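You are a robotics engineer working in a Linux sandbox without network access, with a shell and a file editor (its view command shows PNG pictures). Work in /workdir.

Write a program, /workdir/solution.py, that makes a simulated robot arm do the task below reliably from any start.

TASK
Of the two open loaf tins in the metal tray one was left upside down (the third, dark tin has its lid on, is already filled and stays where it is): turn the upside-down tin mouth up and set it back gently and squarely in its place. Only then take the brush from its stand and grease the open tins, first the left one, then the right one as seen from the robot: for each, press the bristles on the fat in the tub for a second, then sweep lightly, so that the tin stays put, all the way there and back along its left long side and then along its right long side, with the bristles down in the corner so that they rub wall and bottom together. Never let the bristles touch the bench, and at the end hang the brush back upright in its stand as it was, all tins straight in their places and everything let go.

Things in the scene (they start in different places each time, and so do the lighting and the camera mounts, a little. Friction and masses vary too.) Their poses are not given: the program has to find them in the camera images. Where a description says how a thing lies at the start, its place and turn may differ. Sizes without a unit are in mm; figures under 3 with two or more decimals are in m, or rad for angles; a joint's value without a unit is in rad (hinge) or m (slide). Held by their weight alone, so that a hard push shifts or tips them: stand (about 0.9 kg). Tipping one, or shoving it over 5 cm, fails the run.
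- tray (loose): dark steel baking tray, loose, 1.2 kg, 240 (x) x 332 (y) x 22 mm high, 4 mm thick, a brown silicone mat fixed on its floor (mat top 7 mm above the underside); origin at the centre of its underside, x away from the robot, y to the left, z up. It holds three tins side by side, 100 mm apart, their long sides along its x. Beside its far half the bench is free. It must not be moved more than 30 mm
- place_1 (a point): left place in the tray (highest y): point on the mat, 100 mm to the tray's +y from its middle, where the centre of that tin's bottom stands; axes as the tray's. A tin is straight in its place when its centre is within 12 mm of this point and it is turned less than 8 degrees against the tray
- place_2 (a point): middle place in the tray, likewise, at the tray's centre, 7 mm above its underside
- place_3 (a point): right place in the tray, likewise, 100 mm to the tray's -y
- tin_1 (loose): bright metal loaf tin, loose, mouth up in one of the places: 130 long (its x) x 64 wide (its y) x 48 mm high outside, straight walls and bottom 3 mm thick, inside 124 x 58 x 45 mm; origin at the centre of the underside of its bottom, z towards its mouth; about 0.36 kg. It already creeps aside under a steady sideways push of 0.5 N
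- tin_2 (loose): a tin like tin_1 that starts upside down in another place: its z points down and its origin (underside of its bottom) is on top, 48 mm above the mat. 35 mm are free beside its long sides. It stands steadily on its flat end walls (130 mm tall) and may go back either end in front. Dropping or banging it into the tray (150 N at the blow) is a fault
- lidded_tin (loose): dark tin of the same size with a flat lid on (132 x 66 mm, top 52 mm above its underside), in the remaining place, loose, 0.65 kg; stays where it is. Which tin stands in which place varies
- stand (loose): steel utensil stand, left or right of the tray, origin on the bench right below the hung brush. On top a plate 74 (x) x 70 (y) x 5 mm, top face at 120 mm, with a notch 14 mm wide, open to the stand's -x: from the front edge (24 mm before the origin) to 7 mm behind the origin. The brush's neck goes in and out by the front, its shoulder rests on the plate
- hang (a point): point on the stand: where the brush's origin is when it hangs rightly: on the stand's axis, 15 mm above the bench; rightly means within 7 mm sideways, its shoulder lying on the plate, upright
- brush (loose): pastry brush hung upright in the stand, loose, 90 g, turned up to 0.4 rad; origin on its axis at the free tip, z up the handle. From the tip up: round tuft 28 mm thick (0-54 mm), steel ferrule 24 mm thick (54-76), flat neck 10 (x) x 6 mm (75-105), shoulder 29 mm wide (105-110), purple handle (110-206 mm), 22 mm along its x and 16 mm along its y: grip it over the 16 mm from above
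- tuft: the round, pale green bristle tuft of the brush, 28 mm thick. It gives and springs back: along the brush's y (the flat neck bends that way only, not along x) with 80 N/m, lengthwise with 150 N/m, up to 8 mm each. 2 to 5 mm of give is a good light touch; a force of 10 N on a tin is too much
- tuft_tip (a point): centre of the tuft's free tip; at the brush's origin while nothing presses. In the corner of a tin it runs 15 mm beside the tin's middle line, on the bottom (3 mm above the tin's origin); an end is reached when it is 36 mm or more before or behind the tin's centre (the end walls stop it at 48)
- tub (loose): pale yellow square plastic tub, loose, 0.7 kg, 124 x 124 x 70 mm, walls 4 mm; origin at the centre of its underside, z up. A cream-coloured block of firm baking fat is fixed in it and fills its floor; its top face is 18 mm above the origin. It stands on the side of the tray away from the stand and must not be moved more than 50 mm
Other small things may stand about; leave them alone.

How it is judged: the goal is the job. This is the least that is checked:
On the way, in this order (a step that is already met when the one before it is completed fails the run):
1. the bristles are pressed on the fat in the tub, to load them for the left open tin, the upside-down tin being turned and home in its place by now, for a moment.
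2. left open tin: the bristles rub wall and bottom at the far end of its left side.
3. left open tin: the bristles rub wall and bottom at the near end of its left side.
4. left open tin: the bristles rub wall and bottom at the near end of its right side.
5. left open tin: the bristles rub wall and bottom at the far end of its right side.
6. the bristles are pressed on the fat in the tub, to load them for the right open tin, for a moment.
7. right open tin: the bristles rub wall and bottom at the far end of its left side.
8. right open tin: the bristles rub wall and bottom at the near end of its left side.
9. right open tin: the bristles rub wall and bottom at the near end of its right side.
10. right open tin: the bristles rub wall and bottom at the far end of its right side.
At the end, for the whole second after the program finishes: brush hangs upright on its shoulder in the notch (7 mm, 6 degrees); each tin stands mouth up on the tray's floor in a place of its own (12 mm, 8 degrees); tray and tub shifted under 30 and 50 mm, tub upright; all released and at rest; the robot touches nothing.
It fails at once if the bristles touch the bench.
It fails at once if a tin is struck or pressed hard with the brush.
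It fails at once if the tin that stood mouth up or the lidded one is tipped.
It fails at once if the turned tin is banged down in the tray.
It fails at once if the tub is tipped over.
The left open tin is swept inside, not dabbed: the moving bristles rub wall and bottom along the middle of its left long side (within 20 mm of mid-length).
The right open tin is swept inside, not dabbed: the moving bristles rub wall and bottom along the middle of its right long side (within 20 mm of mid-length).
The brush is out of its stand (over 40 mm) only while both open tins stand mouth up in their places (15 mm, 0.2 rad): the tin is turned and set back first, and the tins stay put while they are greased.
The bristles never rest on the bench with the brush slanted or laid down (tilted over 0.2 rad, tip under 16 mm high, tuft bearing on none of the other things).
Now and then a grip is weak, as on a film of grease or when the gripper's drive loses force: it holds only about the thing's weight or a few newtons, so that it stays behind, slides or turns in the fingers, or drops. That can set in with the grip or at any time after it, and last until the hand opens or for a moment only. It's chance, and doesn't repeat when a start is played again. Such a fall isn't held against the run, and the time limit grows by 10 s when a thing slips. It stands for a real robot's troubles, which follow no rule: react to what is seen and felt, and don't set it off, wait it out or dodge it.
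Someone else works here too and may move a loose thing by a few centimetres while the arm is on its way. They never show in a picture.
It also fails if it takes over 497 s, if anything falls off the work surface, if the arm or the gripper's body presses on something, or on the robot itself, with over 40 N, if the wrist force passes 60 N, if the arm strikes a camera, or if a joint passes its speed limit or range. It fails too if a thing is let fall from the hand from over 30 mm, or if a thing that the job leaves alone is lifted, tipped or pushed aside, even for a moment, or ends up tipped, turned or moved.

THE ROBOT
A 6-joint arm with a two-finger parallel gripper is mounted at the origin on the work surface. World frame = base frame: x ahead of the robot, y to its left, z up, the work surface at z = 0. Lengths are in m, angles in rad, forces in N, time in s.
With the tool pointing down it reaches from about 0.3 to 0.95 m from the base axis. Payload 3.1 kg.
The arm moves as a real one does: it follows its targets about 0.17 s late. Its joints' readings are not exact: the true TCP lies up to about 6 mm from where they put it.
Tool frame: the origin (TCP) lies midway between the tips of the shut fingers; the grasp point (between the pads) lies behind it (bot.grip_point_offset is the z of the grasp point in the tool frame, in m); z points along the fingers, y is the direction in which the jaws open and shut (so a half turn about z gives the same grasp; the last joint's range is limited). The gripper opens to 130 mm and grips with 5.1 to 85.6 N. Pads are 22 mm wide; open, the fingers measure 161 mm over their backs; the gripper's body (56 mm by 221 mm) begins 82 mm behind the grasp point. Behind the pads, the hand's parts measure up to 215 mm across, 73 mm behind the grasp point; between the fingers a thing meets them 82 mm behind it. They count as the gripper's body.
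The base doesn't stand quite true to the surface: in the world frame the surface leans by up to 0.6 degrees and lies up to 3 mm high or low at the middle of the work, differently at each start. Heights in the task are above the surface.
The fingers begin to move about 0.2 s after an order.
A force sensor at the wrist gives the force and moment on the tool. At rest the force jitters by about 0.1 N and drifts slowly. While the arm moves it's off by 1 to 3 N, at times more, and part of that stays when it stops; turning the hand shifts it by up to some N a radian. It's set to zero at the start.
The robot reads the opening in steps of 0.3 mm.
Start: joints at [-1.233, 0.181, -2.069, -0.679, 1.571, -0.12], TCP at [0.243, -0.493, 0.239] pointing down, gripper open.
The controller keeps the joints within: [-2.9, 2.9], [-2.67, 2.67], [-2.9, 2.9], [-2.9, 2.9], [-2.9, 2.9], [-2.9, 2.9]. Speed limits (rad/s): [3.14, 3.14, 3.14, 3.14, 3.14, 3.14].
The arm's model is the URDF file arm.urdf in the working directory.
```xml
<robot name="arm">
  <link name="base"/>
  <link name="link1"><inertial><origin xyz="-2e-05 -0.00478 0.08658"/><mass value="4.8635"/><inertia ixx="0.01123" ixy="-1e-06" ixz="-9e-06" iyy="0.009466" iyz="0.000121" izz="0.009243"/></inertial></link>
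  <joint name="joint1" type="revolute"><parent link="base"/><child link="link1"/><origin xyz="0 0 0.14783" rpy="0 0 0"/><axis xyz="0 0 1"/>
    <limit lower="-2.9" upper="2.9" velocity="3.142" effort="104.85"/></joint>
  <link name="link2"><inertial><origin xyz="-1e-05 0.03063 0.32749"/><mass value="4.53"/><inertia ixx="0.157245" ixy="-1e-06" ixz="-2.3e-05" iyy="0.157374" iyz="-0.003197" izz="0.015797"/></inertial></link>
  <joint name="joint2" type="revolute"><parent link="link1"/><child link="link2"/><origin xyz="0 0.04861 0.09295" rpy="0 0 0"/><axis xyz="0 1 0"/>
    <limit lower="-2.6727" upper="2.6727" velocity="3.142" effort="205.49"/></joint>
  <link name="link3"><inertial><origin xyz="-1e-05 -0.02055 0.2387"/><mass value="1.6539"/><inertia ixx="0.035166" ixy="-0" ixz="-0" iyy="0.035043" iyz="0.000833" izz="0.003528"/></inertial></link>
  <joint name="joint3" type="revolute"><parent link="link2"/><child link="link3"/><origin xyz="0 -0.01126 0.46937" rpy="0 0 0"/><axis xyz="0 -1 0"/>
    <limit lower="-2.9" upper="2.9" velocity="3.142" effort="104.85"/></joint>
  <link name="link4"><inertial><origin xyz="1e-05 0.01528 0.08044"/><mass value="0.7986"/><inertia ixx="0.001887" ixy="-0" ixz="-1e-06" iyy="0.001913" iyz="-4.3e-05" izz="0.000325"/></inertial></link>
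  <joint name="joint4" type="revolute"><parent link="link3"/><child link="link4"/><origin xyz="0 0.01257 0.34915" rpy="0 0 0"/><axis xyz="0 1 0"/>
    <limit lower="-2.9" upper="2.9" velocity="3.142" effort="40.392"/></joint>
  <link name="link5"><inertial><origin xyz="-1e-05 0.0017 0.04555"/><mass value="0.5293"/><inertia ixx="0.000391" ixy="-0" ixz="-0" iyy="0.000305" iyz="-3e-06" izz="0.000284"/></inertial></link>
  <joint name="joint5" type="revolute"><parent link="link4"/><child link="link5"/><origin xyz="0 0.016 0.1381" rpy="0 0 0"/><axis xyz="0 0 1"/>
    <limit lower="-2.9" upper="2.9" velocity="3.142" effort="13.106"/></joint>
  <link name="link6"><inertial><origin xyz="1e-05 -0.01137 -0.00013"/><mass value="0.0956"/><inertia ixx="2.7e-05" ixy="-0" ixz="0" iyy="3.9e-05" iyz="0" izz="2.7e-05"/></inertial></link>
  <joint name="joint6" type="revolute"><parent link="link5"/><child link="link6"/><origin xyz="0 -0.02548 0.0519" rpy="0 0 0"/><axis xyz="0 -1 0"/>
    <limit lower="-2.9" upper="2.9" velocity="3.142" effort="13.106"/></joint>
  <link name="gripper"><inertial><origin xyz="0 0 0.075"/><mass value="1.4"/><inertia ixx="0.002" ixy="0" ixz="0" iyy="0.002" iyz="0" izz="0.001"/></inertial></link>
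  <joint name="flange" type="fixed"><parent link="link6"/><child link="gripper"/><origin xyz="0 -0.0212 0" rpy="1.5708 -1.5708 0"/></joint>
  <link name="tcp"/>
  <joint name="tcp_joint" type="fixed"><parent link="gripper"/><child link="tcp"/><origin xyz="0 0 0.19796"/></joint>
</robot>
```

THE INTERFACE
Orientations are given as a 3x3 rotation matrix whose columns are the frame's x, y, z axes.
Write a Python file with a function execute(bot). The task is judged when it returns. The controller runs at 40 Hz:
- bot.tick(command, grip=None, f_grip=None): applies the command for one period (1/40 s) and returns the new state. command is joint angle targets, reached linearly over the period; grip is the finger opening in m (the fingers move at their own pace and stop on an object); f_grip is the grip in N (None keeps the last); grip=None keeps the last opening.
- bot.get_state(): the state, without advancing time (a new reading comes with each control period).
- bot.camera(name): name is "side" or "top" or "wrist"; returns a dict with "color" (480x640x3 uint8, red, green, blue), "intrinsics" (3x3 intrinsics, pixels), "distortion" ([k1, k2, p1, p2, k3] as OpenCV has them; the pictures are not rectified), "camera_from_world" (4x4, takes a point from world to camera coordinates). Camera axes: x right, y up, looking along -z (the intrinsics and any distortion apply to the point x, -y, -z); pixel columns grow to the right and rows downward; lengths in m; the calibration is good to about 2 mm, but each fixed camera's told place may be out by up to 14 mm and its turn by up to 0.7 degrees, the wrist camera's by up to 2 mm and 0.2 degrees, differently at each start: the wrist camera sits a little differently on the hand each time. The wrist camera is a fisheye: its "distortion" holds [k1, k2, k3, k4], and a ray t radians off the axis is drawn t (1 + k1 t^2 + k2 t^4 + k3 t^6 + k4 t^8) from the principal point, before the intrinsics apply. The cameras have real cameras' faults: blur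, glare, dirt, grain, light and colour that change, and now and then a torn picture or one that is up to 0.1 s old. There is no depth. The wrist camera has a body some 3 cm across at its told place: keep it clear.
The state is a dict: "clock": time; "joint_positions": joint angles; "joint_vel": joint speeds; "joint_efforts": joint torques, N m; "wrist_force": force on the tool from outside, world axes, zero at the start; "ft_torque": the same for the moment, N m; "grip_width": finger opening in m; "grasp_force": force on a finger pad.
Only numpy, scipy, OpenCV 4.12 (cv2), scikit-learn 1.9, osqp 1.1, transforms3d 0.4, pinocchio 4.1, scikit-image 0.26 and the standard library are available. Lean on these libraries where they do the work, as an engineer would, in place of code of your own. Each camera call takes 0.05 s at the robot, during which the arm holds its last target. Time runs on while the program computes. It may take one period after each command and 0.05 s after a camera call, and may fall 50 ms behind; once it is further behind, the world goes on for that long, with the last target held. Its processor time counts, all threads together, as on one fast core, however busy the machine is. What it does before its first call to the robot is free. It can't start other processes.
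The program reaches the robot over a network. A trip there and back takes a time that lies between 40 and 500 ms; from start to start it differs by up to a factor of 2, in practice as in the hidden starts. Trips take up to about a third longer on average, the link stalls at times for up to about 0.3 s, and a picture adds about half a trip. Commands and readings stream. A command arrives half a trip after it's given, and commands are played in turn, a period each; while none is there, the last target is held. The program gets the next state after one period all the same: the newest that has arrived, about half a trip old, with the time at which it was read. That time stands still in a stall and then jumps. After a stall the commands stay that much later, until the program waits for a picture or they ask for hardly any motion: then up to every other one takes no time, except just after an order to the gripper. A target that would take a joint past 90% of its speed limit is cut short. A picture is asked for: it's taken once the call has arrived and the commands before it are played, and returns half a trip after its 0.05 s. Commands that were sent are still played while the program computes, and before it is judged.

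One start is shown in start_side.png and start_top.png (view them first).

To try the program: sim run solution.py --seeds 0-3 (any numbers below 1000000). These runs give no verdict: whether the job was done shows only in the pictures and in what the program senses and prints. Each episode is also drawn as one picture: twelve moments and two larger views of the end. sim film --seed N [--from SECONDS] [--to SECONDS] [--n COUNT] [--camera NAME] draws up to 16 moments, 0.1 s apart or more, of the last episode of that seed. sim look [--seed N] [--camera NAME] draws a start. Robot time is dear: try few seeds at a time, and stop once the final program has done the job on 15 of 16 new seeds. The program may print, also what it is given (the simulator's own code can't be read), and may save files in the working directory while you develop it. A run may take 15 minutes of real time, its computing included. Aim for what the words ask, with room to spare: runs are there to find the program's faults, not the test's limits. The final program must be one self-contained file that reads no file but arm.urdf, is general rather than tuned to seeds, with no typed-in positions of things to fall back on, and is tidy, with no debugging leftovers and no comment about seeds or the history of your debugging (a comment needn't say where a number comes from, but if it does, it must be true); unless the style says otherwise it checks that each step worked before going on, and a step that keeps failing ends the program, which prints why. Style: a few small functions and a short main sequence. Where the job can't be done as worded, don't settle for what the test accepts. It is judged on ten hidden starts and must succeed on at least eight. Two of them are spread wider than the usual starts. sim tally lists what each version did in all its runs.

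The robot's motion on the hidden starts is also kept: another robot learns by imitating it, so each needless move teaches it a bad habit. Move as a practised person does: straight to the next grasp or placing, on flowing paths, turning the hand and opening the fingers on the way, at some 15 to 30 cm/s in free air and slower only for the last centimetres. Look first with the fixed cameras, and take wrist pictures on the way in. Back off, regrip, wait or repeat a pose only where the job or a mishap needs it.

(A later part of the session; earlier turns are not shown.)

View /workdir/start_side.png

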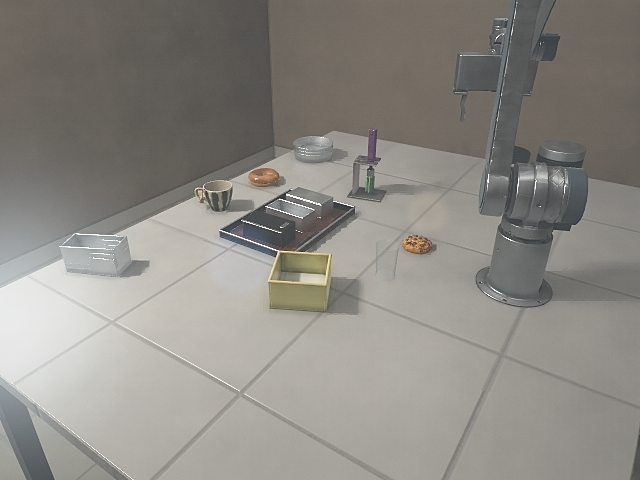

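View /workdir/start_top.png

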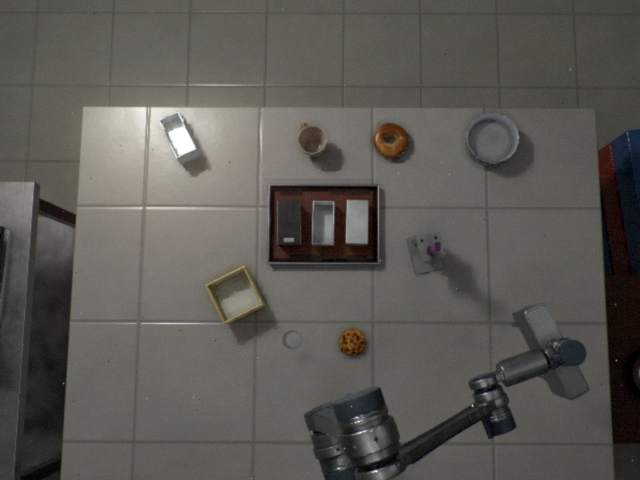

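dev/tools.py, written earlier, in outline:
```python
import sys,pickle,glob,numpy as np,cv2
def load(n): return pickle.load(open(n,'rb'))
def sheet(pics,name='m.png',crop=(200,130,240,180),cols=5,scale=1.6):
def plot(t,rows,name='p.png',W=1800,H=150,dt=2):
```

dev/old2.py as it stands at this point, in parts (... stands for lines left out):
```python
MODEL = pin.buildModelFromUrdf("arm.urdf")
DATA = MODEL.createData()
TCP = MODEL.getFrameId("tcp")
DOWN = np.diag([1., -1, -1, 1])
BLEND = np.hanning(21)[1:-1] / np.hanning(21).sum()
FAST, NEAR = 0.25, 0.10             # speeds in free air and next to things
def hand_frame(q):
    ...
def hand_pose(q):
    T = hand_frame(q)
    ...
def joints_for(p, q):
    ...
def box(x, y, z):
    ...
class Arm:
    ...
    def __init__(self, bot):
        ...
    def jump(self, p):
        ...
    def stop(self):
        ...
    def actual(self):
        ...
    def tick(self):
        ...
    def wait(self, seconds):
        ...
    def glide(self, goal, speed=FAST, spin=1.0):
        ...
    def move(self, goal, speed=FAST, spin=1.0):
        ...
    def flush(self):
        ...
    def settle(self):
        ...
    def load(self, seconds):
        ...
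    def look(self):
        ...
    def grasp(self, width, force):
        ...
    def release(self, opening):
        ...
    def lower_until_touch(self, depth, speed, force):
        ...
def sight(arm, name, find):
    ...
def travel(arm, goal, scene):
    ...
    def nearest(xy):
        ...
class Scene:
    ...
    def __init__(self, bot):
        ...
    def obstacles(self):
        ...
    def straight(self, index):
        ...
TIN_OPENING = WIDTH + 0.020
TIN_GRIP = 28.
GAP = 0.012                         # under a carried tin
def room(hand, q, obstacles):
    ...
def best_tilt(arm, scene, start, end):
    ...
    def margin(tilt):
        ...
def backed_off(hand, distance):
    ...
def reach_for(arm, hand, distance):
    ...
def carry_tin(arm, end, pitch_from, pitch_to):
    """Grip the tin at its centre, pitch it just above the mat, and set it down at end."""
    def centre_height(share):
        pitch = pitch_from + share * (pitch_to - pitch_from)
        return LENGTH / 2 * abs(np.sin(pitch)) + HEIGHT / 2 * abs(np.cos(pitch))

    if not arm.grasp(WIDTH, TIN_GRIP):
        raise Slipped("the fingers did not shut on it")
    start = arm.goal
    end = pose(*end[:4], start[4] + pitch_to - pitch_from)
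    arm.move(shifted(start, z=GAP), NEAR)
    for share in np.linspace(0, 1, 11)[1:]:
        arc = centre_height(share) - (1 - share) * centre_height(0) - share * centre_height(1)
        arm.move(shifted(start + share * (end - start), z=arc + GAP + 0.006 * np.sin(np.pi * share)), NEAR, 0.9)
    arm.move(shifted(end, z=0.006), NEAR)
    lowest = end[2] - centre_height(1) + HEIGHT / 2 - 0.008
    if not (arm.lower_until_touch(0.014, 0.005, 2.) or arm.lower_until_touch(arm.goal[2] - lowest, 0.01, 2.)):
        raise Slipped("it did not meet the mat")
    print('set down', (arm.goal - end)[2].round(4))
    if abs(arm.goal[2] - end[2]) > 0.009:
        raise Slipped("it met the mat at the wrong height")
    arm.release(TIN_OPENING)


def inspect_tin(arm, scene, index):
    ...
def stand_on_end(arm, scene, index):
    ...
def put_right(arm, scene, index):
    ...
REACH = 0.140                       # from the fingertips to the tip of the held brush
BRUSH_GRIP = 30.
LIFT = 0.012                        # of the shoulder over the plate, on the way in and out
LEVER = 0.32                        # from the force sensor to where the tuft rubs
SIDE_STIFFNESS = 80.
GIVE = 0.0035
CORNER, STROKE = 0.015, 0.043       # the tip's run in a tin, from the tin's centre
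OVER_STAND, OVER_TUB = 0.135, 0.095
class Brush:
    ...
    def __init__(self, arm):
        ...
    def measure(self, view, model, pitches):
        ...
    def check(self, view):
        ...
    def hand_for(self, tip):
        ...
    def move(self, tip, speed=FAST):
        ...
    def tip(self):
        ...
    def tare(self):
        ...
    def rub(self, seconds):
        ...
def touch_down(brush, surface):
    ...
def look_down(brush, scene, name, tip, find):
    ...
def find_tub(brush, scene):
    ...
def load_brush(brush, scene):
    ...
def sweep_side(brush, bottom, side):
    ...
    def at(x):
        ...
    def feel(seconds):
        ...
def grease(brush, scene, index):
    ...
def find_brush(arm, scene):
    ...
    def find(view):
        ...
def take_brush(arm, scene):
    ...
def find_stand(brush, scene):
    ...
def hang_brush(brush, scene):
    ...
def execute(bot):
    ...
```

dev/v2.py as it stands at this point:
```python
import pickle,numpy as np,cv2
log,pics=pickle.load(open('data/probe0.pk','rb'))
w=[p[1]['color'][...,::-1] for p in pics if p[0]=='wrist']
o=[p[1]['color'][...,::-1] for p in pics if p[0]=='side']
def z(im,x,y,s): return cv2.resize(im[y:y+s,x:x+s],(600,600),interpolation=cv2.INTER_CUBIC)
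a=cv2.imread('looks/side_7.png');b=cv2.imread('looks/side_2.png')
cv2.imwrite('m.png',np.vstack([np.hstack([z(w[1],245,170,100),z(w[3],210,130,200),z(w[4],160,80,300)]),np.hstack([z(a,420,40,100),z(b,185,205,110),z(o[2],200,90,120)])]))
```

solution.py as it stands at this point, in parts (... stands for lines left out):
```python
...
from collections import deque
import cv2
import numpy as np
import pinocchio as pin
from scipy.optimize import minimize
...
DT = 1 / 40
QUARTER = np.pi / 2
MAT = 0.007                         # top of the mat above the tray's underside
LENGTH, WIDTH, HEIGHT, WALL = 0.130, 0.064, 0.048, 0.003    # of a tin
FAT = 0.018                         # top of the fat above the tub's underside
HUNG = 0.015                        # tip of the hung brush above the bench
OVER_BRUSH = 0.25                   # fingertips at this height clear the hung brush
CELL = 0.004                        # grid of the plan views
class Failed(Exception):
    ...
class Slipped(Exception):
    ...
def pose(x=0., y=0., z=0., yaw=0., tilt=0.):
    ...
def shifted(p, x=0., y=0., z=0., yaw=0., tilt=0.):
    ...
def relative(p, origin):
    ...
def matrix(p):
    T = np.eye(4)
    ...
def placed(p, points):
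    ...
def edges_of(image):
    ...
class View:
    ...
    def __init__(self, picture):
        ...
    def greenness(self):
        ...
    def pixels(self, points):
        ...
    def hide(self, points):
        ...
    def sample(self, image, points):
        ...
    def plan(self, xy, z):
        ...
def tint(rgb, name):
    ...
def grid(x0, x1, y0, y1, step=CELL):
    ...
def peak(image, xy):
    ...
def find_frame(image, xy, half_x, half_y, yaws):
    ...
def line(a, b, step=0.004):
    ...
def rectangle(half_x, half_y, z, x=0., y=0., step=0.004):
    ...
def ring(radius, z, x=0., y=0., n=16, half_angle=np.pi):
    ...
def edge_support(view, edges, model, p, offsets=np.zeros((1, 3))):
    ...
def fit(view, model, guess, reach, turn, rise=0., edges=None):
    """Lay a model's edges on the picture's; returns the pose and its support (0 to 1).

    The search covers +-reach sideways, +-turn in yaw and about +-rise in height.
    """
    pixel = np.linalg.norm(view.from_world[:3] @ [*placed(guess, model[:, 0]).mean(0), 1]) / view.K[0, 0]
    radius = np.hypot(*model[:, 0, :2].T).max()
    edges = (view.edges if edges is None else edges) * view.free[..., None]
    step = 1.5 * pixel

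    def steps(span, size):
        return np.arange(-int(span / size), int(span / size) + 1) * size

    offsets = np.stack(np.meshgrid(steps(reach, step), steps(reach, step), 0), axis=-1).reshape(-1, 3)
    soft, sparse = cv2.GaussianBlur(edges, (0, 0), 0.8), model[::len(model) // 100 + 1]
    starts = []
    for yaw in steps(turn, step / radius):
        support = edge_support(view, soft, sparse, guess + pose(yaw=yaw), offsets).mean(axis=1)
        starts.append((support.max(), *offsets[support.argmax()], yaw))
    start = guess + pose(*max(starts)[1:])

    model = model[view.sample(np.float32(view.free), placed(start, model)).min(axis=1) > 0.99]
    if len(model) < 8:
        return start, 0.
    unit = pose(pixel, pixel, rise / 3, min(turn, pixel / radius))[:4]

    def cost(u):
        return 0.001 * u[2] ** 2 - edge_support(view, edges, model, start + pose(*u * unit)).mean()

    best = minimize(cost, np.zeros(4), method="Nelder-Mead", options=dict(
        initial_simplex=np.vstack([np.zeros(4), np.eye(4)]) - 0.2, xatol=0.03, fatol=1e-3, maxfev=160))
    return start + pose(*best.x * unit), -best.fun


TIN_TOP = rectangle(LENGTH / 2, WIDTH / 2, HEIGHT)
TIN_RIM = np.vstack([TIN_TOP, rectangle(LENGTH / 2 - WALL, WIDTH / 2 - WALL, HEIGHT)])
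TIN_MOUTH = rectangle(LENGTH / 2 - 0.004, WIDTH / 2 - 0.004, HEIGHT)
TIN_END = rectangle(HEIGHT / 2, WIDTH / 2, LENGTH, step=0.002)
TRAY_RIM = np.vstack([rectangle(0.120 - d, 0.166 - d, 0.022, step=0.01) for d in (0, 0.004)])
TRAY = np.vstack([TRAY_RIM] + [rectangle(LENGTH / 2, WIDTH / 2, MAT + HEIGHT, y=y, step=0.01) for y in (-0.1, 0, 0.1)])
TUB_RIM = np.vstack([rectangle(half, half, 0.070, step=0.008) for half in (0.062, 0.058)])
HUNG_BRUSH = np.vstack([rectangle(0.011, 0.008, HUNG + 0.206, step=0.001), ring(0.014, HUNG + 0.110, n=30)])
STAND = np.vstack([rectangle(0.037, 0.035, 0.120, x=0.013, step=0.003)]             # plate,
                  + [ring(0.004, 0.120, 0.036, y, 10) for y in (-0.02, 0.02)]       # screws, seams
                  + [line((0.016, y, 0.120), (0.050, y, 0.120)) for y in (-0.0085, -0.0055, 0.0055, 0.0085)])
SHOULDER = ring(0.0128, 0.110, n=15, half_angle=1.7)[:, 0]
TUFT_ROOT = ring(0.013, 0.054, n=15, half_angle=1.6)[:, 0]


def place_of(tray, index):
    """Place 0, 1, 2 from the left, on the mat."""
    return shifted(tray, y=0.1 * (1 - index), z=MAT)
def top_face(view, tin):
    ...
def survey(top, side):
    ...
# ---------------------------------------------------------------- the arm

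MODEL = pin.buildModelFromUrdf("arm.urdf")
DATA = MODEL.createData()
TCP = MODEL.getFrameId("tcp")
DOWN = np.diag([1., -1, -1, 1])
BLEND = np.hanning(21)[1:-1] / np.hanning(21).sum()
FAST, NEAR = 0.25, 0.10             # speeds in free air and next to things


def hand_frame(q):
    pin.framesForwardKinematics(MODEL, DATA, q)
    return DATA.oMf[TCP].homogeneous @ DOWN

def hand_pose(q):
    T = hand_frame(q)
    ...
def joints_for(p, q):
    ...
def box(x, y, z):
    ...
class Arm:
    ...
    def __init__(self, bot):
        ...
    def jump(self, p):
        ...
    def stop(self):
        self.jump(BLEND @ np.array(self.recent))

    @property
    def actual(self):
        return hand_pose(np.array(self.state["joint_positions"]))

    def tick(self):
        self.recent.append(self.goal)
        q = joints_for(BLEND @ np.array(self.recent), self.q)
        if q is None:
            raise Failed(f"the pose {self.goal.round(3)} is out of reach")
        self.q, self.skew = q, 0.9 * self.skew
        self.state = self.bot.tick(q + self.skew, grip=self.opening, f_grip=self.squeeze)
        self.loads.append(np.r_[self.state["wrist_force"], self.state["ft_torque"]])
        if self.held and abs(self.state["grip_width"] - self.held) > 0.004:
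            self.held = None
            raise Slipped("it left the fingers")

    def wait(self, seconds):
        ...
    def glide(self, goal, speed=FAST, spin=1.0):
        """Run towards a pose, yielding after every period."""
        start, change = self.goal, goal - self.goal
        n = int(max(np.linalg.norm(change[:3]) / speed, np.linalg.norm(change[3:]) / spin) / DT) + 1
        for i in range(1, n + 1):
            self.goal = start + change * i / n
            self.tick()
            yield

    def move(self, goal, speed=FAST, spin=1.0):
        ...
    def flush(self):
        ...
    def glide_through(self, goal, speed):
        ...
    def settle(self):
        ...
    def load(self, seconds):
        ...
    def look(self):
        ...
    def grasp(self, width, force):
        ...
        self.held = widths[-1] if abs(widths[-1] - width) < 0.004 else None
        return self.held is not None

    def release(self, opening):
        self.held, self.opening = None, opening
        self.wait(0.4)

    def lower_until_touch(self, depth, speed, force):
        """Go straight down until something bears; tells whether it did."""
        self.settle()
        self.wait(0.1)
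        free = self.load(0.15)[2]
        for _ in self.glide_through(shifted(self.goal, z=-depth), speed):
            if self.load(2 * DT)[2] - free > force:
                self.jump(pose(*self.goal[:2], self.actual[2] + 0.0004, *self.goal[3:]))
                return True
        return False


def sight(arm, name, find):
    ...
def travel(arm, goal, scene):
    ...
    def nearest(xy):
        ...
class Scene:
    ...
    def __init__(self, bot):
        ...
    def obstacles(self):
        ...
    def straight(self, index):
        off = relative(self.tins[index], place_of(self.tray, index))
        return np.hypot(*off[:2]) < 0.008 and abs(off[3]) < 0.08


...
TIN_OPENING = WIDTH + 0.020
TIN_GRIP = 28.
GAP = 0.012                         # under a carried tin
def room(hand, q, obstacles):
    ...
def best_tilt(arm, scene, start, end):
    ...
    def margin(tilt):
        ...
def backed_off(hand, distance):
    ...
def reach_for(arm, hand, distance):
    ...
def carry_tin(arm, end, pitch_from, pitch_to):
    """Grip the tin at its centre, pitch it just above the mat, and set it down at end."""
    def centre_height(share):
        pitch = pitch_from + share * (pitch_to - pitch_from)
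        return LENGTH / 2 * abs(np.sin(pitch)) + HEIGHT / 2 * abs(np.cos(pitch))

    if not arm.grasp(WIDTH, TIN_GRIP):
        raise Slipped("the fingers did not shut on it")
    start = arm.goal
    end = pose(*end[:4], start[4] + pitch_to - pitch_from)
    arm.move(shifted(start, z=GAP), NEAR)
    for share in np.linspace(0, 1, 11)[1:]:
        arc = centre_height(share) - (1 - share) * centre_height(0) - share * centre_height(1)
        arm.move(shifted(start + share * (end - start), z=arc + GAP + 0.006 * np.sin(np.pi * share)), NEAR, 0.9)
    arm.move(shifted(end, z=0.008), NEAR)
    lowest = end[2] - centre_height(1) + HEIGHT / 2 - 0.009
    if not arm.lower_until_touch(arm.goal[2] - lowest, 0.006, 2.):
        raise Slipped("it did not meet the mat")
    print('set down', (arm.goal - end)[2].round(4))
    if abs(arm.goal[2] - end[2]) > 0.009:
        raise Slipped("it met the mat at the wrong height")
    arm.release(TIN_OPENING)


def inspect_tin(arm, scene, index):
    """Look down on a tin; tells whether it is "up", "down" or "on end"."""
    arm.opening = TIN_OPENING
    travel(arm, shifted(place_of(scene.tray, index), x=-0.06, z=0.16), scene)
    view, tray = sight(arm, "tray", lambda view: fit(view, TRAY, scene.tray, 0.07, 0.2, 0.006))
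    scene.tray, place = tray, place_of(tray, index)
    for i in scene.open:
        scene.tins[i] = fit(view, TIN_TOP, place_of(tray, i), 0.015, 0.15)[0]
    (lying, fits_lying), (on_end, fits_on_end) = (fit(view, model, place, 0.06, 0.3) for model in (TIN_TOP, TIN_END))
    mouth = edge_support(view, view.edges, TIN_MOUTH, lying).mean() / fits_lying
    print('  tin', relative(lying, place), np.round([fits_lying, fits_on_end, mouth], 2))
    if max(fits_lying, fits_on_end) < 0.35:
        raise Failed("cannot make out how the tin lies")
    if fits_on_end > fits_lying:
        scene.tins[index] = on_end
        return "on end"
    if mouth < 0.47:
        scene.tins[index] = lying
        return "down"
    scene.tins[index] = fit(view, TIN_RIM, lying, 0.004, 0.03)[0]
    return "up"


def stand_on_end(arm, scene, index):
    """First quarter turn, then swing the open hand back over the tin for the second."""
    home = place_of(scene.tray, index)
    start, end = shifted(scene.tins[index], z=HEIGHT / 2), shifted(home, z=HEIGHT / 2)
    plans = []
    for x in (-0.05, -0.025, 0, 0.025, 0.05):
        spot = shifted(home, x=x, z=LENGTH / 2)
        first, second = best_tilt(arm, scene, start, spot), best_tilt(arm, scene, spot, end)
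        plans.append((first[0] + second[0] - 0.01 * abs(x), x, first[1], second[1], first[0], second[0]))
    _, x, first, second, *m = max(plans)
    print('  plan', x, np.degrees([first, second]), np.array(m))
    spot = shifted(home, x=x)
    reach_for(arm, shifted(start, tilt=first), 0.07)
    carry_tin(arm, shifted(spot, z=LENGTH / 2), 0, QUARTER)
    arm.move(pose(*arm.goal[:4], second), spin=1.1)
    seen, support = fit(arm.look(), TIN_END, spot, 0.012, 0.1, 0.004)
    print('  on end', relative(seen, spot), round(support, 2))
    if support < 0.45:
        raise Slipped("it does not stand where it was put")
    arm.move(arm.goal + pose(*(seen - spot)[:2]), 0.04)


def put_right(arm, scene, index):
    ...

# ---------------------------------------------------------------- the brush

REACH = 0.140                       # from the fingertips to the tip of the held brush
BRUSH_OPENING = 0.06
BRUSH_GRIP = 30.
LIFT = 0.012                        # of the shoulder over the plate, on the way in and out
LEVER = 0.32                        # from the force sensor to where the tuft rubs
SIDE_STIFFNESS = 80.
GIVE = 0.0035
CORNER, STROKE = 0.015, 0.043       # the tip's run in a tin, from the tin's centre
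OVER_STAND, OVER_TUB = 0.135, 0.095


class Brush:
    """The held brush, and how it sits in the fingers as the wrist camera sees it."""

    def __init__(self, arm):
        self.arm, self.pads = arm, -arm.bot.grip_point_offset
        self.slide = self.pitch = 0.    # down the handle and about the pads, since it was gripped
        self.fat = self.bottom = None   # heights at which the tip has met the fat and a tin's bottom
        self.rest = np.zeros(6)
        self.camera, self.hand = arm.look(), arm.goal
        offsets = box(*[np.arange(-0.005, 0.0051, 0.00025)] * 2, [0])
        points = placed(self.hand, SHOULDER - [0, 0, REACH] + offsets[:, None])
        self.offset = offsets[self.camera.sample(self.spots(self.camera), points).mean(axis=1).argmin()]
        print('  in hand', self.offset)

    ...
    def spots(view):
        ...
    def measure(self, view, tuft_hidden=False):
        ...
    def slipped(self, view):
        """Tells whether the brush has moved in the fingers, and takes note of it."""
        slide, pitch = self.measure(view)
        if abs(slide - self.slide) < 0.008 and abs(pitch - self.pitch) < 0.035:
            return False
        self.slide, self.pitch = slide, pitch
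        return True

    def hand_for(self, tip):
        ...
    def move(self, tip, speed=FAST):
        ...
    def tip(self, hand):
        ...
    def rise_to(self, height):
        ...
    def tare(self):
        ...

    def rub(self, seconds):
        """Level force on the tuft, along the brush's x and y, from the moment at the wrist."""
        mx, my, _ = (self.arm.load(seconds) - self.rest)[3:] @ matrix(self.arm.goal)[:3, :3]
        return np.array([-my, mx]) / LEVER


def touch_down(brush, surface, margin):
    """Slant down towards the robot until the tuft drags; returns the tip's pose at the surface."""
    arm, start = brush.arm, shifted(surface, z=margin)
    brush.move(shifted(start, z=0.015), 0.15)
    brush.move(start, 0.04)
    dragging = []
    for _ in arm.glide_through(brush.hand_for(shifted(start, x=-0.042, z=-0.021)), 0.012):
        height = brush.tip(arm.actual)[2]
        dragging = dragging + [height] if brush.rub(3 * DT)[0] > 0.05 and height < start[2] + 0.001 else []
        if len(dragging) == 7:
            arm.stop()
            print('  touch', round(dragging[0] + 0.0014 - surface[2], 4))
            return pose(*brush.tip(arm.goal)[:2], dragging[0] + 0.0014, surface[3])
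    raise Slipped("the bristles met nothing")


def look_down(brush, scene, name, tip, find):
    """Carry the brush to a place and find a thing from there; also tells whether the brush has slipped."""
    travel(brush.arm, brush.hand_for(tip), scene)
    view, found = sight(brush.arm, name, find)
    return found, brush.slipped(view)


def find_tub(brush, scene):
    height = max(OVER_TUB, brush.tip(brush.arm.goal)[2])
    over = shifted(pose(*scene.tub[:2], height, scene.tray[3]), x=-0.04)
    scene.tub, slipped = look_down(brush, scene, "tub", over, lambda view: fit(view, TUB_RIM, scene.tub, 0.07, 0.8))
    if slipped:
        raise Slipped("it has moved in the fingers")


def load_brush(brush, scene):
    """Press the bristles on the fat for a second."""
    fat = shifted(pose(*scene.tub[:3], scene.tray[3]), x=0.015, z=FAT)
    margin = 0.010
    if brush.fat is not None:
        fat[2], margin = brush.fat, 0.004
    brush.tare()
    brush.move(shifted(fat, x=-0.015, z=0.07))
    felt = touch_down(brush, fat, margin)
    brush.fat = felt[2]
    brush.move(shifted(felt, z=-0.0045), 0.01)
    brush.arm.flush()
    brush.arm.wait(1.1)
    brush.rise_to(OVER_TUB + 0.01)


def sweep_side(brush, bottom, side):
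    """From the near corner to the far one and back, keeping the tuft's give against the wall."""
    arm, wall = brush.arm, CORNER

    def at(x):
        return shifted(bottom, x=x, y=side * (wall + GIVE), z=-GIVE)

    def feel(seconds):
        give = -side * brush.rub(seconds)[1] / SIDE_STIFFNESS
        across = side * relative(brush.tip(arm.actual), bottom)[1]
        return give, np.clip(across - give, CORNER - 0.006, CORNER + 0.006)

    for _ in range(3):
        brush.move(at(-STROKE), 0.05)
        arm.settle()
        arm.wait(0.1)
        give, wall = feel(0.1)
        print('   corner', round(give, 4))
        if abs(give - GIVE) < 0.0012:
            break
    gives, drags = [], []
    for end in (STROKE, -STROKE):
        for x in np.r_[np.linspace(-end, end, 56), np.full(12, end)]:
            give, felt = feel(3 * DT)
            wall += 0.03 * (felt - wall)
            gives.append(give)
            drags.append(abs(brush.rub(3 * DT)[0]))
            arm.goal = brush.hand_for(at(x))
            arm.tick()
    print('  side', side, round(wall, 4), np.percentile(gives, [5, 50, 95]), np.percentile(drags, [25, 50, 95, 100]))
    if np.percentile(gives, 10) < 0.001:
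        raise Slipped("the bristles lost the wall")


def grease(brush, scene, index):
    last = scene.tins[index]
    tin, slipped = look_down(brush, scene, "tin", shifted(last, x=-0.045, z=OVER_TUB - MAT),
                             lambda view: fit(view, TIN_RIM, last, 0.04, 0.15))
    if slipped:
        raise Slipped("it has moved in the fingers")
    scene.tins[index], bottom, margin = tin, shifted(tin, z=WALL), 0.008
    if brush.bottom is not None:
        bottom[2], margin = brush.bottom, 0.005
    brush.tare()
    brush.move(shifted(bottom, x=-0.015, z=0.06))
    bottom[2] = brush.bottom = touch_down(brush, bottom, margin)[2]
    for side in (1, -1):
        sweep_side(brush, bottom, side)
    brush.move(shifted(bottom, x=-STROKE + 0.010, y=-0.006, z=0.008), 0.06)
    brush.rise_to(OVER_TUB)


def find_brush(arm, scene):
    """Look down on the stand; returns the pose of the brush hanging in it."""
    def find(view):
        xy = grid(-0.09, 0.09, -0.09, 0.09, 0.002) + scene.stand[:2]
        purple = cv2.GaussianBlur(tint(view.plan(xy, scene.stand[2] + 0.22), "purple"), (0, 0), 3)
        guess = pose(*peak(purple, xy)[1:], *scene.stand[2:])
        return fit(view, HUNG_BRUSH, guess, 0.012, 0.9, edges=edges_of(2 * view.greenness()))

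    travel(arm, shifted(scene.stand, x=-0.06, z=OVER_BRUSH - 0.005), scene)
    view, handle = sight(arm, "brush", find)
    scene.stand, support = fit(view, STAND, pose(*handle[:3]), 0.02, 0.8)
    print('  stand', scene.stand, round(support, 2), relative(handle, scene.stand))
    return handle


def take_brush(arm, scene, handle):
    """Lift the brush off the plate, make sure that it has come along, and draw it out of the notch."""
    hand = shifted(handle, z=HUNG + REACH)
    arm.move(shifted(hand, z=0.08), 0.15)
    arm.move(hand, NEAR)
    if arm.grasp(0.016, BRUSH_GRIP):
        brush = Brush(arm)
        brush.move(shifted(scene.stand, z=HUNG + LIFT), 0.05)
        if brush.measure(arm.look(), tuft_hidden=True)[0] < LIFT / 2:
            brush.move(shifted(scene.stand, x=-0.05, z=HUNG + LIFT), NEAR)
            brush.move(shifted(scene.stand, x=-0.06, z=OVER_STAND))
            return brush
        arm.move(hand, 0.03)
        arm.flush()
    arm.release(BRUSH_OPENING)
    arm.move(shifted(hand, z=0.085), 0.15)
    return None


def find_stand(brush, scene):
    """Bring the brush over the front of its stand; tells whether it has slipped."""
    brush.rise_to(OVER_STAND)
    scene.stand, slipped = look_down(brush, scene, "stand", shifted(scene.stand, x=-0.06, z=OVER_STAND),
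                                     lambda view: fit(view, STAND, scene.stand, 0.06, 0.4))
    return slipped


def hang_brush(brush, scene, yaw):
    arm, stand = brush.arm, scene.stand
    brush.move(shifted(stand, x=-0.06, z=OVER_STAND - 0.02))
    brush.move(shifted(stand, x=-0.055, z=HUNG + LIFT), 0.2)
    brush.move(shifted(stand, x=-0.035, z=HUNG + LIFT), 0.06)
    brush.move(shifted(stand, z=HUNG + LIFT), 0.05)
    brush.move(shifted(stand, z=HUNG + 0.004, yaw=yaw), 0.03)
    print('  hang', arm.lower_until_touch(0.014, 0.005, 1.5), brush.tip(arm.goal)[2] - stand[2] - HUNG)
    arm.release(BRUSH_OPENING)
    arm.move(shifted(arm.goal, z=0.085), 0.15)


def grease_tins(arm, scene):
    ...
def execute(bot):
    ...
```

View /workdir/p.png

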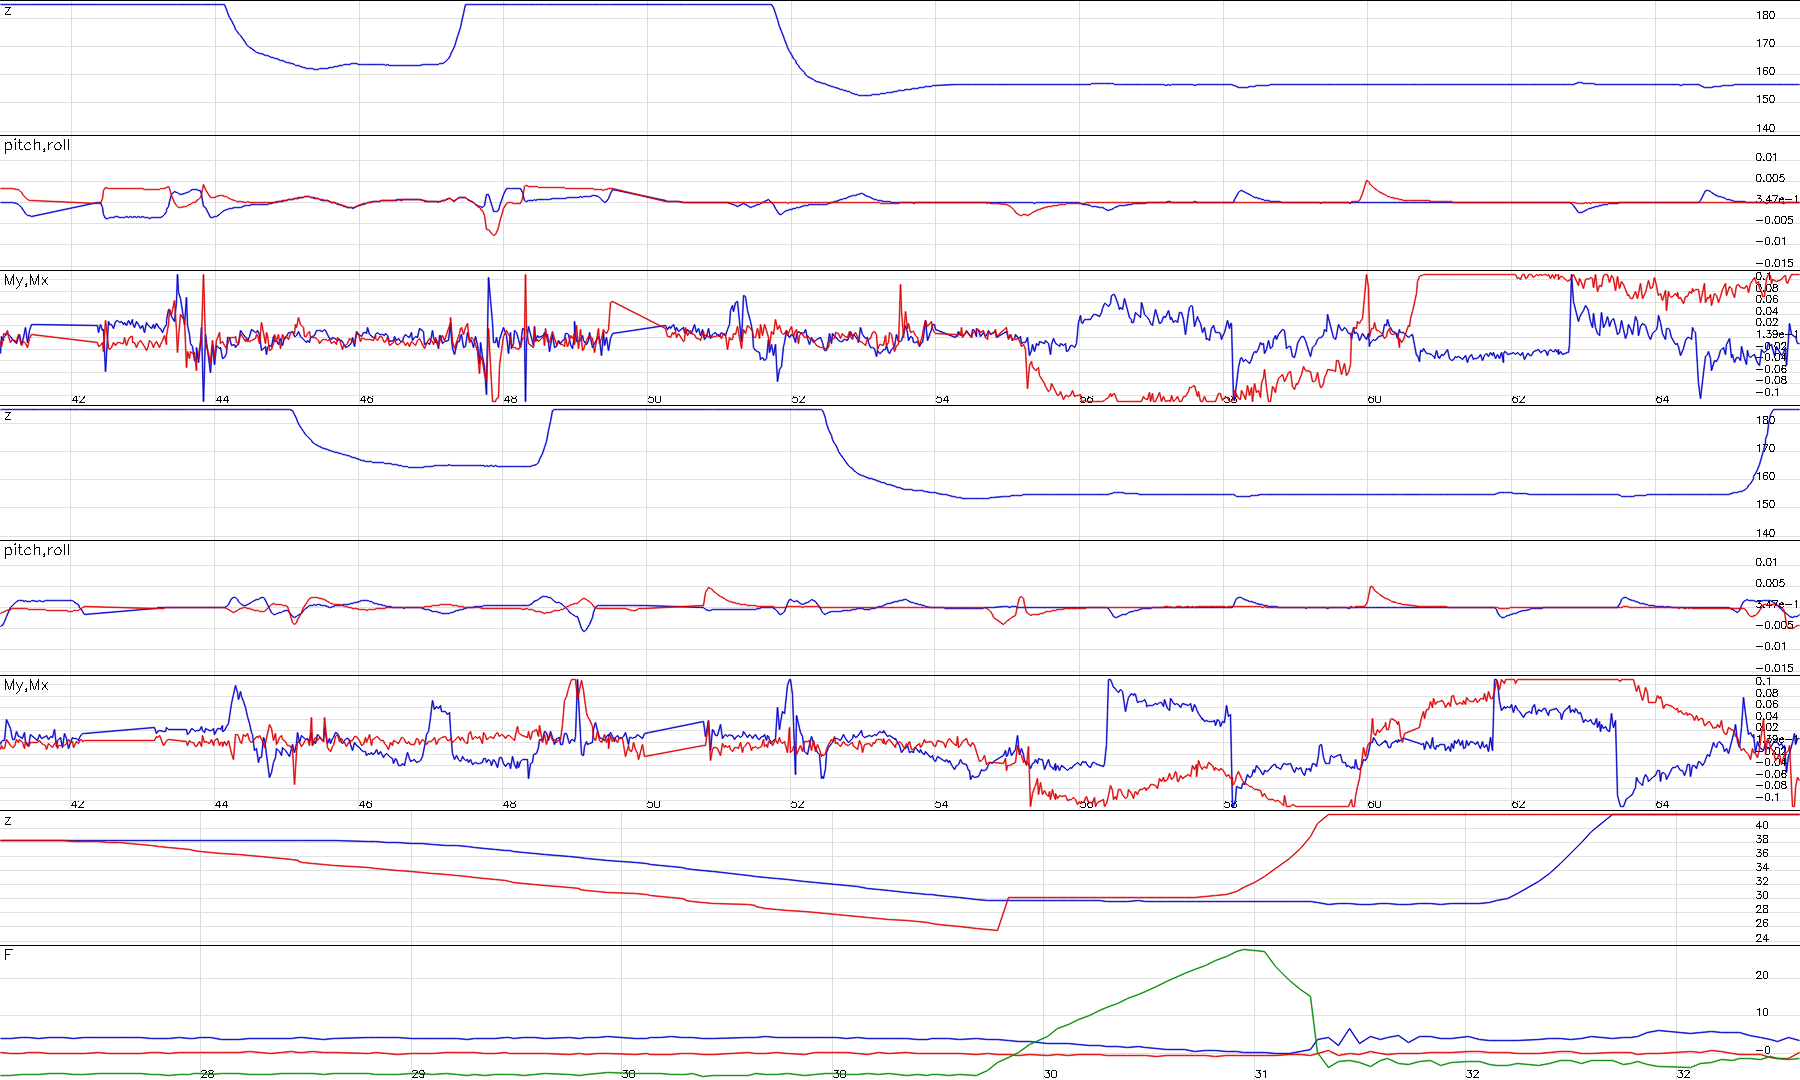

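```bash
cd /workdir; cat > dev/t14.py <<'E'
import sys; sys.path[:0]=['dev','.']
from tools import *
import solution as S
from solution import *
def fit2(view, model, guess, reach, turn, rise=0., blur=0):
    p,q=fit(view,model,guess,reach,turn,rise)
    if blur: return fit(view,model,p,0,0.02,rise,edges=cv2.GaussianBlur(view.edges,(0,0),blur))
    return p,q
MID=rectangle(.0635,.0305,.048)
res={}; sres={}
SC=np.vstack([ring(0.004, 0.120, 0.036, y, 24) for y in (-0.02, 0.02)])
PL=rectangle(0.037, 0.035, 0.120, x=0.013, step=0.003); PL3=PL[PL[:,0,0]>-.0235]
SE=np.vstack([line((0.016, y, 0.120), (0.050, y, 0.120)) for y in (-0.0085, -0.0055, 0.0055, 0.0085)])
for n in sorted(glob.glob('data/[bc]_*')):
    log,pics=load(n); W=[(View(p),hand_pose(log[i-1][0]),who) for nm,p,i,who in pics if nm=='wrist']
    v0,h0,_=[w for w in W if 'inspect' in w[2]][-1]
    tray=max((fit(v0,TRAY,shifted(pose(*h0[:2],.002,h0[3]),x=.06,y=y),.02,.05,.006) for y in (-.1,0,.1)),key=lambda a:a[1])[0]
    for v,h,who in W:
        if 'grease/look' in who:
            g=shifted(pose(*h[:2],tray[2]+MAT,h[3]),x=.045); ref=fit2(v0,TIN_RIM,g,.01,.06,blur=1)[0]
            for k,(m,b) in dict(rim=(TIN_RIM,0),rim1=(TIN_RIM,1),mid1=(MID,1),mid15=(MID,1.5),top=(TIN_TOP,0)).items():
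                res.setdefault(k,[]).append(relative(fit2(v,m,g,.04,.15,blur=b)[0],ref)[[0,1,3]])
    L=[w for w in W if 'take_brush/look' in w[2]]
    if not L: continue
    v,h,_=L[0]; ref=fit(v,np.vstack([PL3,SC,SE]),pose(*h[:2],tray[2],h[3]),.006,.08,.006)[0]; print(n,(ref[2]-tray[2]).round(4))
    for v,h,who in W:
        if 'find_stand' in who or 'find_brush' in who:
            for k,m in dict(old=STAND,new=np.vstack([PL,SC,SE]),three=np.vstack([PL3,SC,SE])).items():
              for z in (0,1):
                p,q=fit(v,m,pose(*ref[:2],(tray[2],ref[2])[z],ref[3]+.1)+pose(.01,.01),.06,.4); sres.setdefault((k,z),[]).append([*relative(p,ref)[[0,1,3]],q])
for r in (res,sres):
  for k,a in r.items(): a=np.array(a); print(k,a.mean(0),a.std(0),abs(a).max(0),a[:,-1].min().round(2))
E
python3 dev/t14.py
```

```text
data/b_fea1201b.pk 0.0016
data/b_fea675c1.pk -0.0002
data/b_fea7d062.pk 0.0058
data/b_feaa03fb.pk 0.0002
data/c_fea05113.pk 0.0022
data/c_fea321df.pk -0.001
data/c_fea56dbb.pk 0.0004
data/c_fea8054d.pk -0.0017
data/c_fea8b6b6.pk -0.0028
data/c_fea96389.pk -0.0
data/c_feaa03fb.pk -0.0004
rim [ 0.0002 -0.0003 -0.0014] [0.0019 0.001  0.0088] [0.0042 0.0022 0.016 ] -0.02
rim1 [-0.0001 -0.0003 -0.0011] [0.001  0.0005 0.0049] [0.0031 0.0018 0.0145] -0.01
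mid1 [ 0.0002 -0.0003 -0.0014] [0.0014 0.0005 0.0036] [0.0034 0.0015 0.0073] -0.01
mid15 [-0.0003 -0.0004  0.0015] [0.0008 0.0005 0.0052] [0.0018 0.0014 0.012 ] -0.01
top [ 0.0001 -0.0001 -0.0012] [0.0008 0.0007 0.0041] [0.0021 0.0015 0.0087] -0.01
('old', 0) [ 0.0015 -0.0001  0.      0.4211] [0.0013 0.0012 0.0162 0.0444] [0.0063 0.0026 0.037  0.5034] 0.33
('old', 1) [ 0.0014 -0.0001 -0.001   0.4228] [0.0013 0.0012 0.0151 0.0457] [0.0062 0.0026 0.037  0.5148] 0.33
('new', 0) [ 0.0014 -0.0001  0.001   0.4741] [0.0012 0.0012 0.0143 0.0357] [0.006  0.0025 0.0357 0.5442] 0.4
('new', 1) [ 0.0014 -0.0001  0.0008  0.4754] [0.0013 0.0012 0.014  0.0372] [0.006  0.0026 0.0353 0.5554] 0.4
('three', 0) [ 0.0015 -0.0001 -0.      0.5109] [0.0013 0.0012 0.0149 0.0321] [0.0061 0.0027 0.0391 0.588 ] 0.44
('three', 1) [ 0.0015 -0.0001 -0.0007  0.5126] [0.0013 0.0011 0.014  0.034 ] [0.0062 0.0026 0.0381 0.6002] 0.45
```

```bash
cd /workdir; python3 - <<'E'
p=open('solution.py').read()
def rep(a,b):
    global p
    assert p.count(a)>=1,a
    p=p.replace(a,b)
def between(a,b,new):
    global p
    i=p.index(a); j=p.index(b,i); p=p[:i]+new+p[j:]
rep("TIN_RIM = np.vstack([TIN_TOP, rectangle(LENGTH / 2 - WALL, WIDTH / 2 - WALL, HEIGHT)])\n","")
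between("STAND = np","SHOULDER = ",'''STAND = np.vstack([line((0.050, -0.035, 0.120), (0.050, 0.035, 0.120), 0.003)]
                  + [line((-0.024, y, 0.120), (0.050, y, 0.120), 0.003) for y in (-0.035, 0.035)]
                  + [ring(0.004, 0.120, 0.036, y, 24) for y in (-0.02, 0.02)]       # screws, then seams
                  + [line((0.016, y, 0.120), (0.050, y, 0.120)) for y in (-0.0085, -0.0055, 0.0055, 0.0085)])
''')
rep("ring(0.0128, 0.110, n=15","ring(0.0128, 0.110, x=-0.001, n=15")
rep("steps(turn, step / radius)","steps(turn, 0.7 * step / radius)")
rep('''        n = int(max(np.linalg.norm(change[:3]) / speed, np.linalg.norm(change[3:]) / spin) / DT) + 1
''','''        q_start = self.joints(start)
        seconds = max(np.linalg.norm(change[:3]) / speed, np.linalg.norm(change[3:]) / spin,
                      abs(self.joints(goal) - q_start).max() / JOINT_SPEED)
        n = int(seconds / DT) + 1
''')
rep('''    def tick(self):
        self.recent.append(self.goal)
        q = joints_for(BLEND @ np.array(self.recent), self.q)
        if q is None:
            raise Failed(f"the pose {self.goal.round(3)} is out of reach")
        self.q, self.skew = q, 0.9 * self.skew
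        self.state = self.bot.tick(q + self.skew,''','''    def joints(self, p):
        q = joints_for(p, self.q)
        if q is None:
            raise Failed(f"the pose {p.round(3)} is out of reach")
        return q

    def tick(self):
        self.recent.append(self.goal)
        self.q, self.skew = self.joints(BLEND @ np.array(self.recent)), 0.9 * self.skew
        self.state = self.bot.tick(self.q + self.skew,''')
rep("FAST, NEAR = 0.25, 0.10             # speeds in free air and next to things","FAST, NEAR, CREEP = 0.25, 0.12, 0.004       # speeds in free air, next to things and into contact\nJOINT_SPEED = 1.6")
rep('''    def lower_until_touch(self, depth, speed, force):''','''    def lower_until_touch(self, depth):''')
rep("z=-depth), speed):\n            if self.load(2 * DT)[2] - free > force:","z=-depth), CREEP):\n            if self.load(2 * DT)[2] - free > 1.5:")
rep("lowest, 0.006, 2.)","lowest)")
rep("lower_until_touch(0.014, 0.005, 1.5)","lower_until_touch(0.012)")
rep("arm.move(shifted(end, z=0.008), NEAR)","arm.move(shifted(end, z=0.006), NEAR)")
rep('''    if mouth < 0.47:
        scene.tins[index] = lying
        return "down"
    scene.tins[index] = fit(view, TIN_RIM, lying, 0.004, 0.03)[0]
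    return "up"
''','''    scene.tins[index] = lying
    return "up" if mouth > 0.43 else "down"
''')
rep("if support < 0.45:","if support < 0.3:")
rep("< 0.008 and abs(off[3]) < 0.08","< 0.009 and abs(off[3]) < 0.09")
rep("fit(view, TIN_RIM, last","fit(view, TIN_TOP, last")
rep("abs(slide - self.slide) < 0.008","abs(slide - self.slide) < 0.010")
rep('''        slide, pitch = self.measure(view)
''','''        slide, pitch = self.measure(view)
        self.doubt = max(slide - self.slide - 0.002, 0)
''')
rep('''        self.rest = np.zeros(6)
''','''        self.doubt = 0.                 # a further slide, seen but too small to be sure of
        self.rest = np.zeros(6)
''')
between("def touch_down","def look_down",'''def touch_down(brush, surface, margin):
    """Slant down towards the robot until the tuft drags; returns the tip's pose at the surface."""
    arm, start = brush.arm, shifted(surface, z=margin + brush.doubt)
    brush.move(shifted(start, z=0.015), 0.15)
    brush.move(start, 0.04)
    trail = []
    for _ in arm.glide_through(brush.hand_for(shifted(start, x=-0.042, z=-0.021)), 0.009):
        height = brush.tip(arm.actual)[2]
        if height > start[2] + 0.001:
            continue
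        trail.append((height, brush.rub(DT)[0]))
        heights, drags = np.transpose(trail)
        earlier = drags[heights > height + 0.002]
        free, threshold = (np.median(earlier), 0.075) if len(earlier) > 10 else (0., 0.13)
        drag = np.median(drags[-7:]) - free
        if len(trail) >= 7 and drag > threshold:
            arm.stop()
            felt = heights[-4] + drag / DRAG_PER_GIVE
            print('  touch', round(felt - surface[2], 4), round(free, 2), round(drag, 2), round(felt - brush.tip(arm.goal)[2], 4))
            return pose(*brush.tip(arm.goal)[:2], felt, surface[3])
    raise Slipped("the bristles met nothing")


''')
rep("GIVE = 0.0035","DRAG_PER_GIVE = 40.                 # friction of the tuft's tip, in N per m of lengthwise give\nGIVE = 0.0035")
rep("fat[2], margin = brush.fat, 0.004","fat[2], margin = fat[2] + brush.fat, 0.004")
rep("brush.fat = felt[2]","brush.fat = felt[2] - scene.tub[2] - FAT")
rep("margin = 0.010","margin = 0.009")
rep('''    scene.tins[index], bottom, margin = tin, shifted(tin, z=WALL), 0.008
    if brush.bottom is not None:
        bottom[2], margin = brush.bottom, 0.005
''','''    scene.tins[index], bottom, margin = tin, shifted(tin, z=WALL + brush.fat / 2), 0.006
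    if brush.bottom is not None:
        bottom[2], margin = brush.bottom, 0.005
''')
rep("drags.append(abs(brush.rub(3 * DT)[0]))","drags.append(brush.rub(3 * DT)[0])")
rep("np.percentile(drags, [25, 50, 95, 100]))","np.ptp(np.percentile(drags, [20, 80])).round(3) / 2, np.abs(drags).max().round(2))")
rep('''        raise Slipped("the bristles lost the wall")
''','''        raise Slipped("the bristles lost the wall")
    if np.ptp(np.percentile(drags, [20, 80])) / 2 < 0.11:
        raise Slipped("the bristles lost the bottom")
''')
rep("OVER_STAND, OVER_TUB = 0.135, 0.095","CARRY = 0.135                       # height of the tip on its ways, clear of the stand and of small things")
between("    height = max(OVER_TUB","    scene.tub, slipped","    over = shifted(pose(*scene.tub[:2], CARRY - 0.015, scene.tray[3]), x=-0.04)\n")
rep("brush.rise_to(OVER_TUB + 0.01)","brush.rise_to(CARRY)")
rep("z=OVER_TUB - MAT","z=CARRY - 0.03")
rep("brush.rise_to(OVER_TUB)","brush.rise_to(CARRY)")
rep("    brush.rise_to(OVER_STAND)\n","    brush.rise_to(CARRY)\n")
rep("OVER_STAND","CARRY")
between("def find_brush","def take_brush",'''def find_brush(arm, scene):
    """Look down on the stand; returns the pose of the brush hanging in it."""
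    def purple_spot(view):
        xy = grid(-0.09, 0.09, -0.09, 0.09, 0.002) + scene.stand[:2]
        purple = cv2.GaussianBlur(tint(view.plan(xy, scene.stand[2] + 0.2), "purple"), (0, 0), 3)
        return peak(purple, xy)

    def find(view):
        return fit(view, STAND, pose(*purple_spot(view)[1:], scene.stand[2]), 0.03, 0.7)

    travel(arm, shifted(scene.stand, x=-0.06, z=OVER_BRUSH - 0.005), scene)
    view, scene.stand = sight(arm, "stand", find)
    contrast = purple_spot(view)[0]
    handle, support = fit(view, HUNG_BRUSH, scene.stand, 0.012, 0.7, edges=edges_of(0.8 * view.greenness() / max(contrast, 0.05)))
    print('  brush', relative(handle, scene.stand), round(support, 2), contrast.round(2))
    if support < 0.35:
        raise Failed("the brush is not in its stand")
    return handle


''')
rep("brush.move(shifted(scene.stand, z=HUNG + LIFT), 0.05)\n        if","brush.move(shifted(scene.stand, x=-SHORT, z=HUNG + LIFT), 0.05)\n        if")
rep("brush.move(shifted(scene.stand, x=-0.05, z=HUNG + LIFT), NEAR)\n            brush.move(shifted(scene.stand, x=-0.06, z=CARRY))","brush.move(shifted(scene.stand, x=-0.05, z=HUNG + LIFT), 0.1)\n            brush.move(shifted(scene.stand, x=-0.058, z=CARRY + 0.005), 0.2)")
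rep("brush.move(shifted(stand, z=HUNG + LIFT), 0.05)\n    brush.move(shifted(stand, z=HUNG + 0.004, yaw=yaw), 0.03)","brush.move(shifted(stand, x=-SHORT, z=HUNG + LIFT), 0.05)\n    brush.move(shifted(stand, x=-SHORT, z=HUNG + 0.004, yaw=yaw), 0.03)")
rep("LEVER = 0.32","SHORT = 0.002                       # of the stand's axis, to keep the neck off the end of the notch\nLEVER = 0.32")
rep("arm.move(shifted(hand, z=0.08), 0.15)\n    arm.move(hand, NEAR)","reach_for(arm, hand, 0.08)")
open('solution.py','w').write(p)
E
cat > dev/t15.py <<'E'
import sys; sys.path[:0]=['dev','.']
from tools import *
from solution import *
import solution as S
class A: pass
for n in sorted(glob.glob('data/[bc]_*')):
    log,pics=load(n)
    for nm,p,i,who in pics:
        if 'find_brush' in who:
            v=View(p);h=hand_pose(log[i-1][0]); sc=A(); sc.stand=shifted(pose(*h[:2],.002,h[3]),x=.06); a=A(); a.look=lambda:v; a.state={'clock':0}; S.travel=lambda *x:0
            find_brush(a,sc)
log,pics=load('data/c_fea05113.pk'); print([round(l[2]['grasp_force'],1) for l in log if 33<l[2]['clock']<37][::4])
v=View(load('data/probe0.pk')[1][1][1]); 
for u0,top in (((345,291),259),((379,275),244)):
    g=grid(.2,.45,.05,.4,.001); P=np.dstack([g,0*g[...,0]]); i=np.unravel_index(np.linalg.norm(v.pixels(P)-u0,axis=2).argmin(),g.shape[:2]); zz=np.arange(0,.15,.001)
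    print(g[i],zz[abs(v.pixels(P[i]+zz[:,None]*[0,0,1])[:,1]-top).argmin()])
E
python3 dev/t15.py | paste - - | cut -c1-150
```

```text
0.0 stand [ 0.4922  0.3606  0.002  -0.0962  0.    ] 0.54	  brush [-0.0015  0.0003  0.     -0.2598  0.    ] 0.71 0.15
0.0 stand [ 0.4912  0.3587  0.002  -0.0758  0.    ] 0.54	  brush [ 0.0002 -0.0031  0.     -0.1895  0.    ] 0.73 0.16
0.0 stand [ 0.3912 -0.3287  0.002  -0.3129  0.    ] 0.53	  brush [-0.0011 -0.0002  0.      0.2056  0.    ] 0.71 0.34
0.0 stand [ 0.581  -0.3869  0.002   0.1205  0.    ] 0.54	  brush [ 0.0008  0.0002  0.     -0.2454  0.    ] 0.67 0.34
0.0 stand [ 0.5807 -0.3872  0.002   0.1254  0.    ] 0.57	  brush [ 0.0017 -0.0012  0.     -0.2281  0.    ] 0.71 0.33
0.0 stand [0.3771 0.3405 0.002  0.0419 0.    ] 0.52	  brush [-0.0011 -0.0003  0.     -0.3708  0.    ] 0.7 0.33
0.0 stand [0.3425 0.3287 0.002  0.2238 0.    ] 0.47	  brush [ 0.     -0.0009  0.     -0.0048  0.    ] 0.72 0.32
0.0 stand [0.3427 0.328  0.002  0.231  0.    ] 0.48	  brush [-0.0008  0.0005  0.     -0.0298  0.    ] 0.71 0.32
0.0 stand [0.3439 0.3269 0.002  0.272  0.    ] 0.44	  brush [ 0.0008  0.0014  0.     -0.0521  0.    ] 0.73 0.33
0.0 stand [ 0.5072  0.2505  0.002  -0.0406  0.    ] 0.34	  brush [ 0.012   0.0065  0.     -0.6736  0.    ] 0.47 0.04
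0.0 stand [0.4294 0.359  0.002  0.0754 0.    ] 0.5	  brush [-0.0012 -0.0011  0.     -0.0824  0.    ] 0.61 0.08
0.0 stand [0.4294 0.359  0.002  0.0768 0.    ] 0.5	  brush [-0.0005 -0.0004  0.     -0.0707  0.    ] 0.62 0.08
0.0 stand [0.391  0.3066 0.002  0.205  0.    ] 0.55	  brush [-0.0007 -0.0017  0.      0.1195  0.    ] 0.71 0.34
0.0 stand [0.3925 0.3072 0.002  0.1993 0.    ] 0.55	  brush [0.0003 0.0001 0.     0.1198 0.    ] 0.7 0.33
0.0 stand [ 0.3928 -0.4858  0.002  -0.1261  0.    ] 0.49	  brush [-0.0003  0.0018  0.     -0.3309  0.    ] 0.68 0.31
0.0 stand [ 0.3934 -0.486   0.002  -0.1272  0.    ] 0.47	  brush [ 0.0008 -0.0012  0.     -0.3731  0.    ] 0.69 0.31
0.0 stand [ 0.3884 -0.316   0.002   0.0879  0.    ] 0.52	  brush [-0.0014 -0.001   0.     -0.3334  0.    ] 0.68 0.35
0.0 stand [ 0.3887 -0.3164  0.002   0.0862  0.    ] 0.49	  brush [ 0.0005 -0.0018  0.     -0.3135  0.    ] 0.73 0.35
0.0 stand [ 0.3882 -0.3768  0.002  -0.2046  0.    ] 0.52	  brush [-0.0003 -0.0006  0.     -0.0039  0.    ] 0.69 0.3
0.0 stand [ 0.3881 -0.3762  0.002  -0.2114  0.    ] 0.51	  brush [ 0.001  -0.0019  0.      0.0056  0.    ] 0.72 0.3
0.0 stand [ 0.4513 -0.4516  0.002  -0.1974  0.    ] 0.47	  brush [-0.0001 -0.0001  0.     -0.3252  0.    ] 0.64 0.28
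0.0 stand [ 0.4525 -0.4532  0.002  -0.1689  0.    ] 0.48	  brush [ 0.0001  0.0002  0.     -0.3695  0.    ] 0.69 0.26
0.0 stand [0.3773 0.3409 0.002  0.0402 0.    ] 0.52	  brush [-0.001  -0.0005  0.     -0.3481  0.    ] 0.71 0.33
0.0 stand [0.3809 0.3421 0.002  0.0353 0.    ] 0.52	  brush [-0.0006 -0.0024  0.     -0.3518  0.    ] 0.72 0.34
[0.0, 0.0, 0.0, 0.0, 0.0, 0.0, 0.0, 30.0, 30.0, 3.1, 2.7, 2.7, 2.7, 2.7, 2.7, 2.7, 2.7, 2.7, 2.7, 2.7, 2.7, 2.7, 2.7, 2.7, 2.7, 2.7, 2.7, 30.0]	[0.29 
[0.251 0.133] 0.08700000000000001
```

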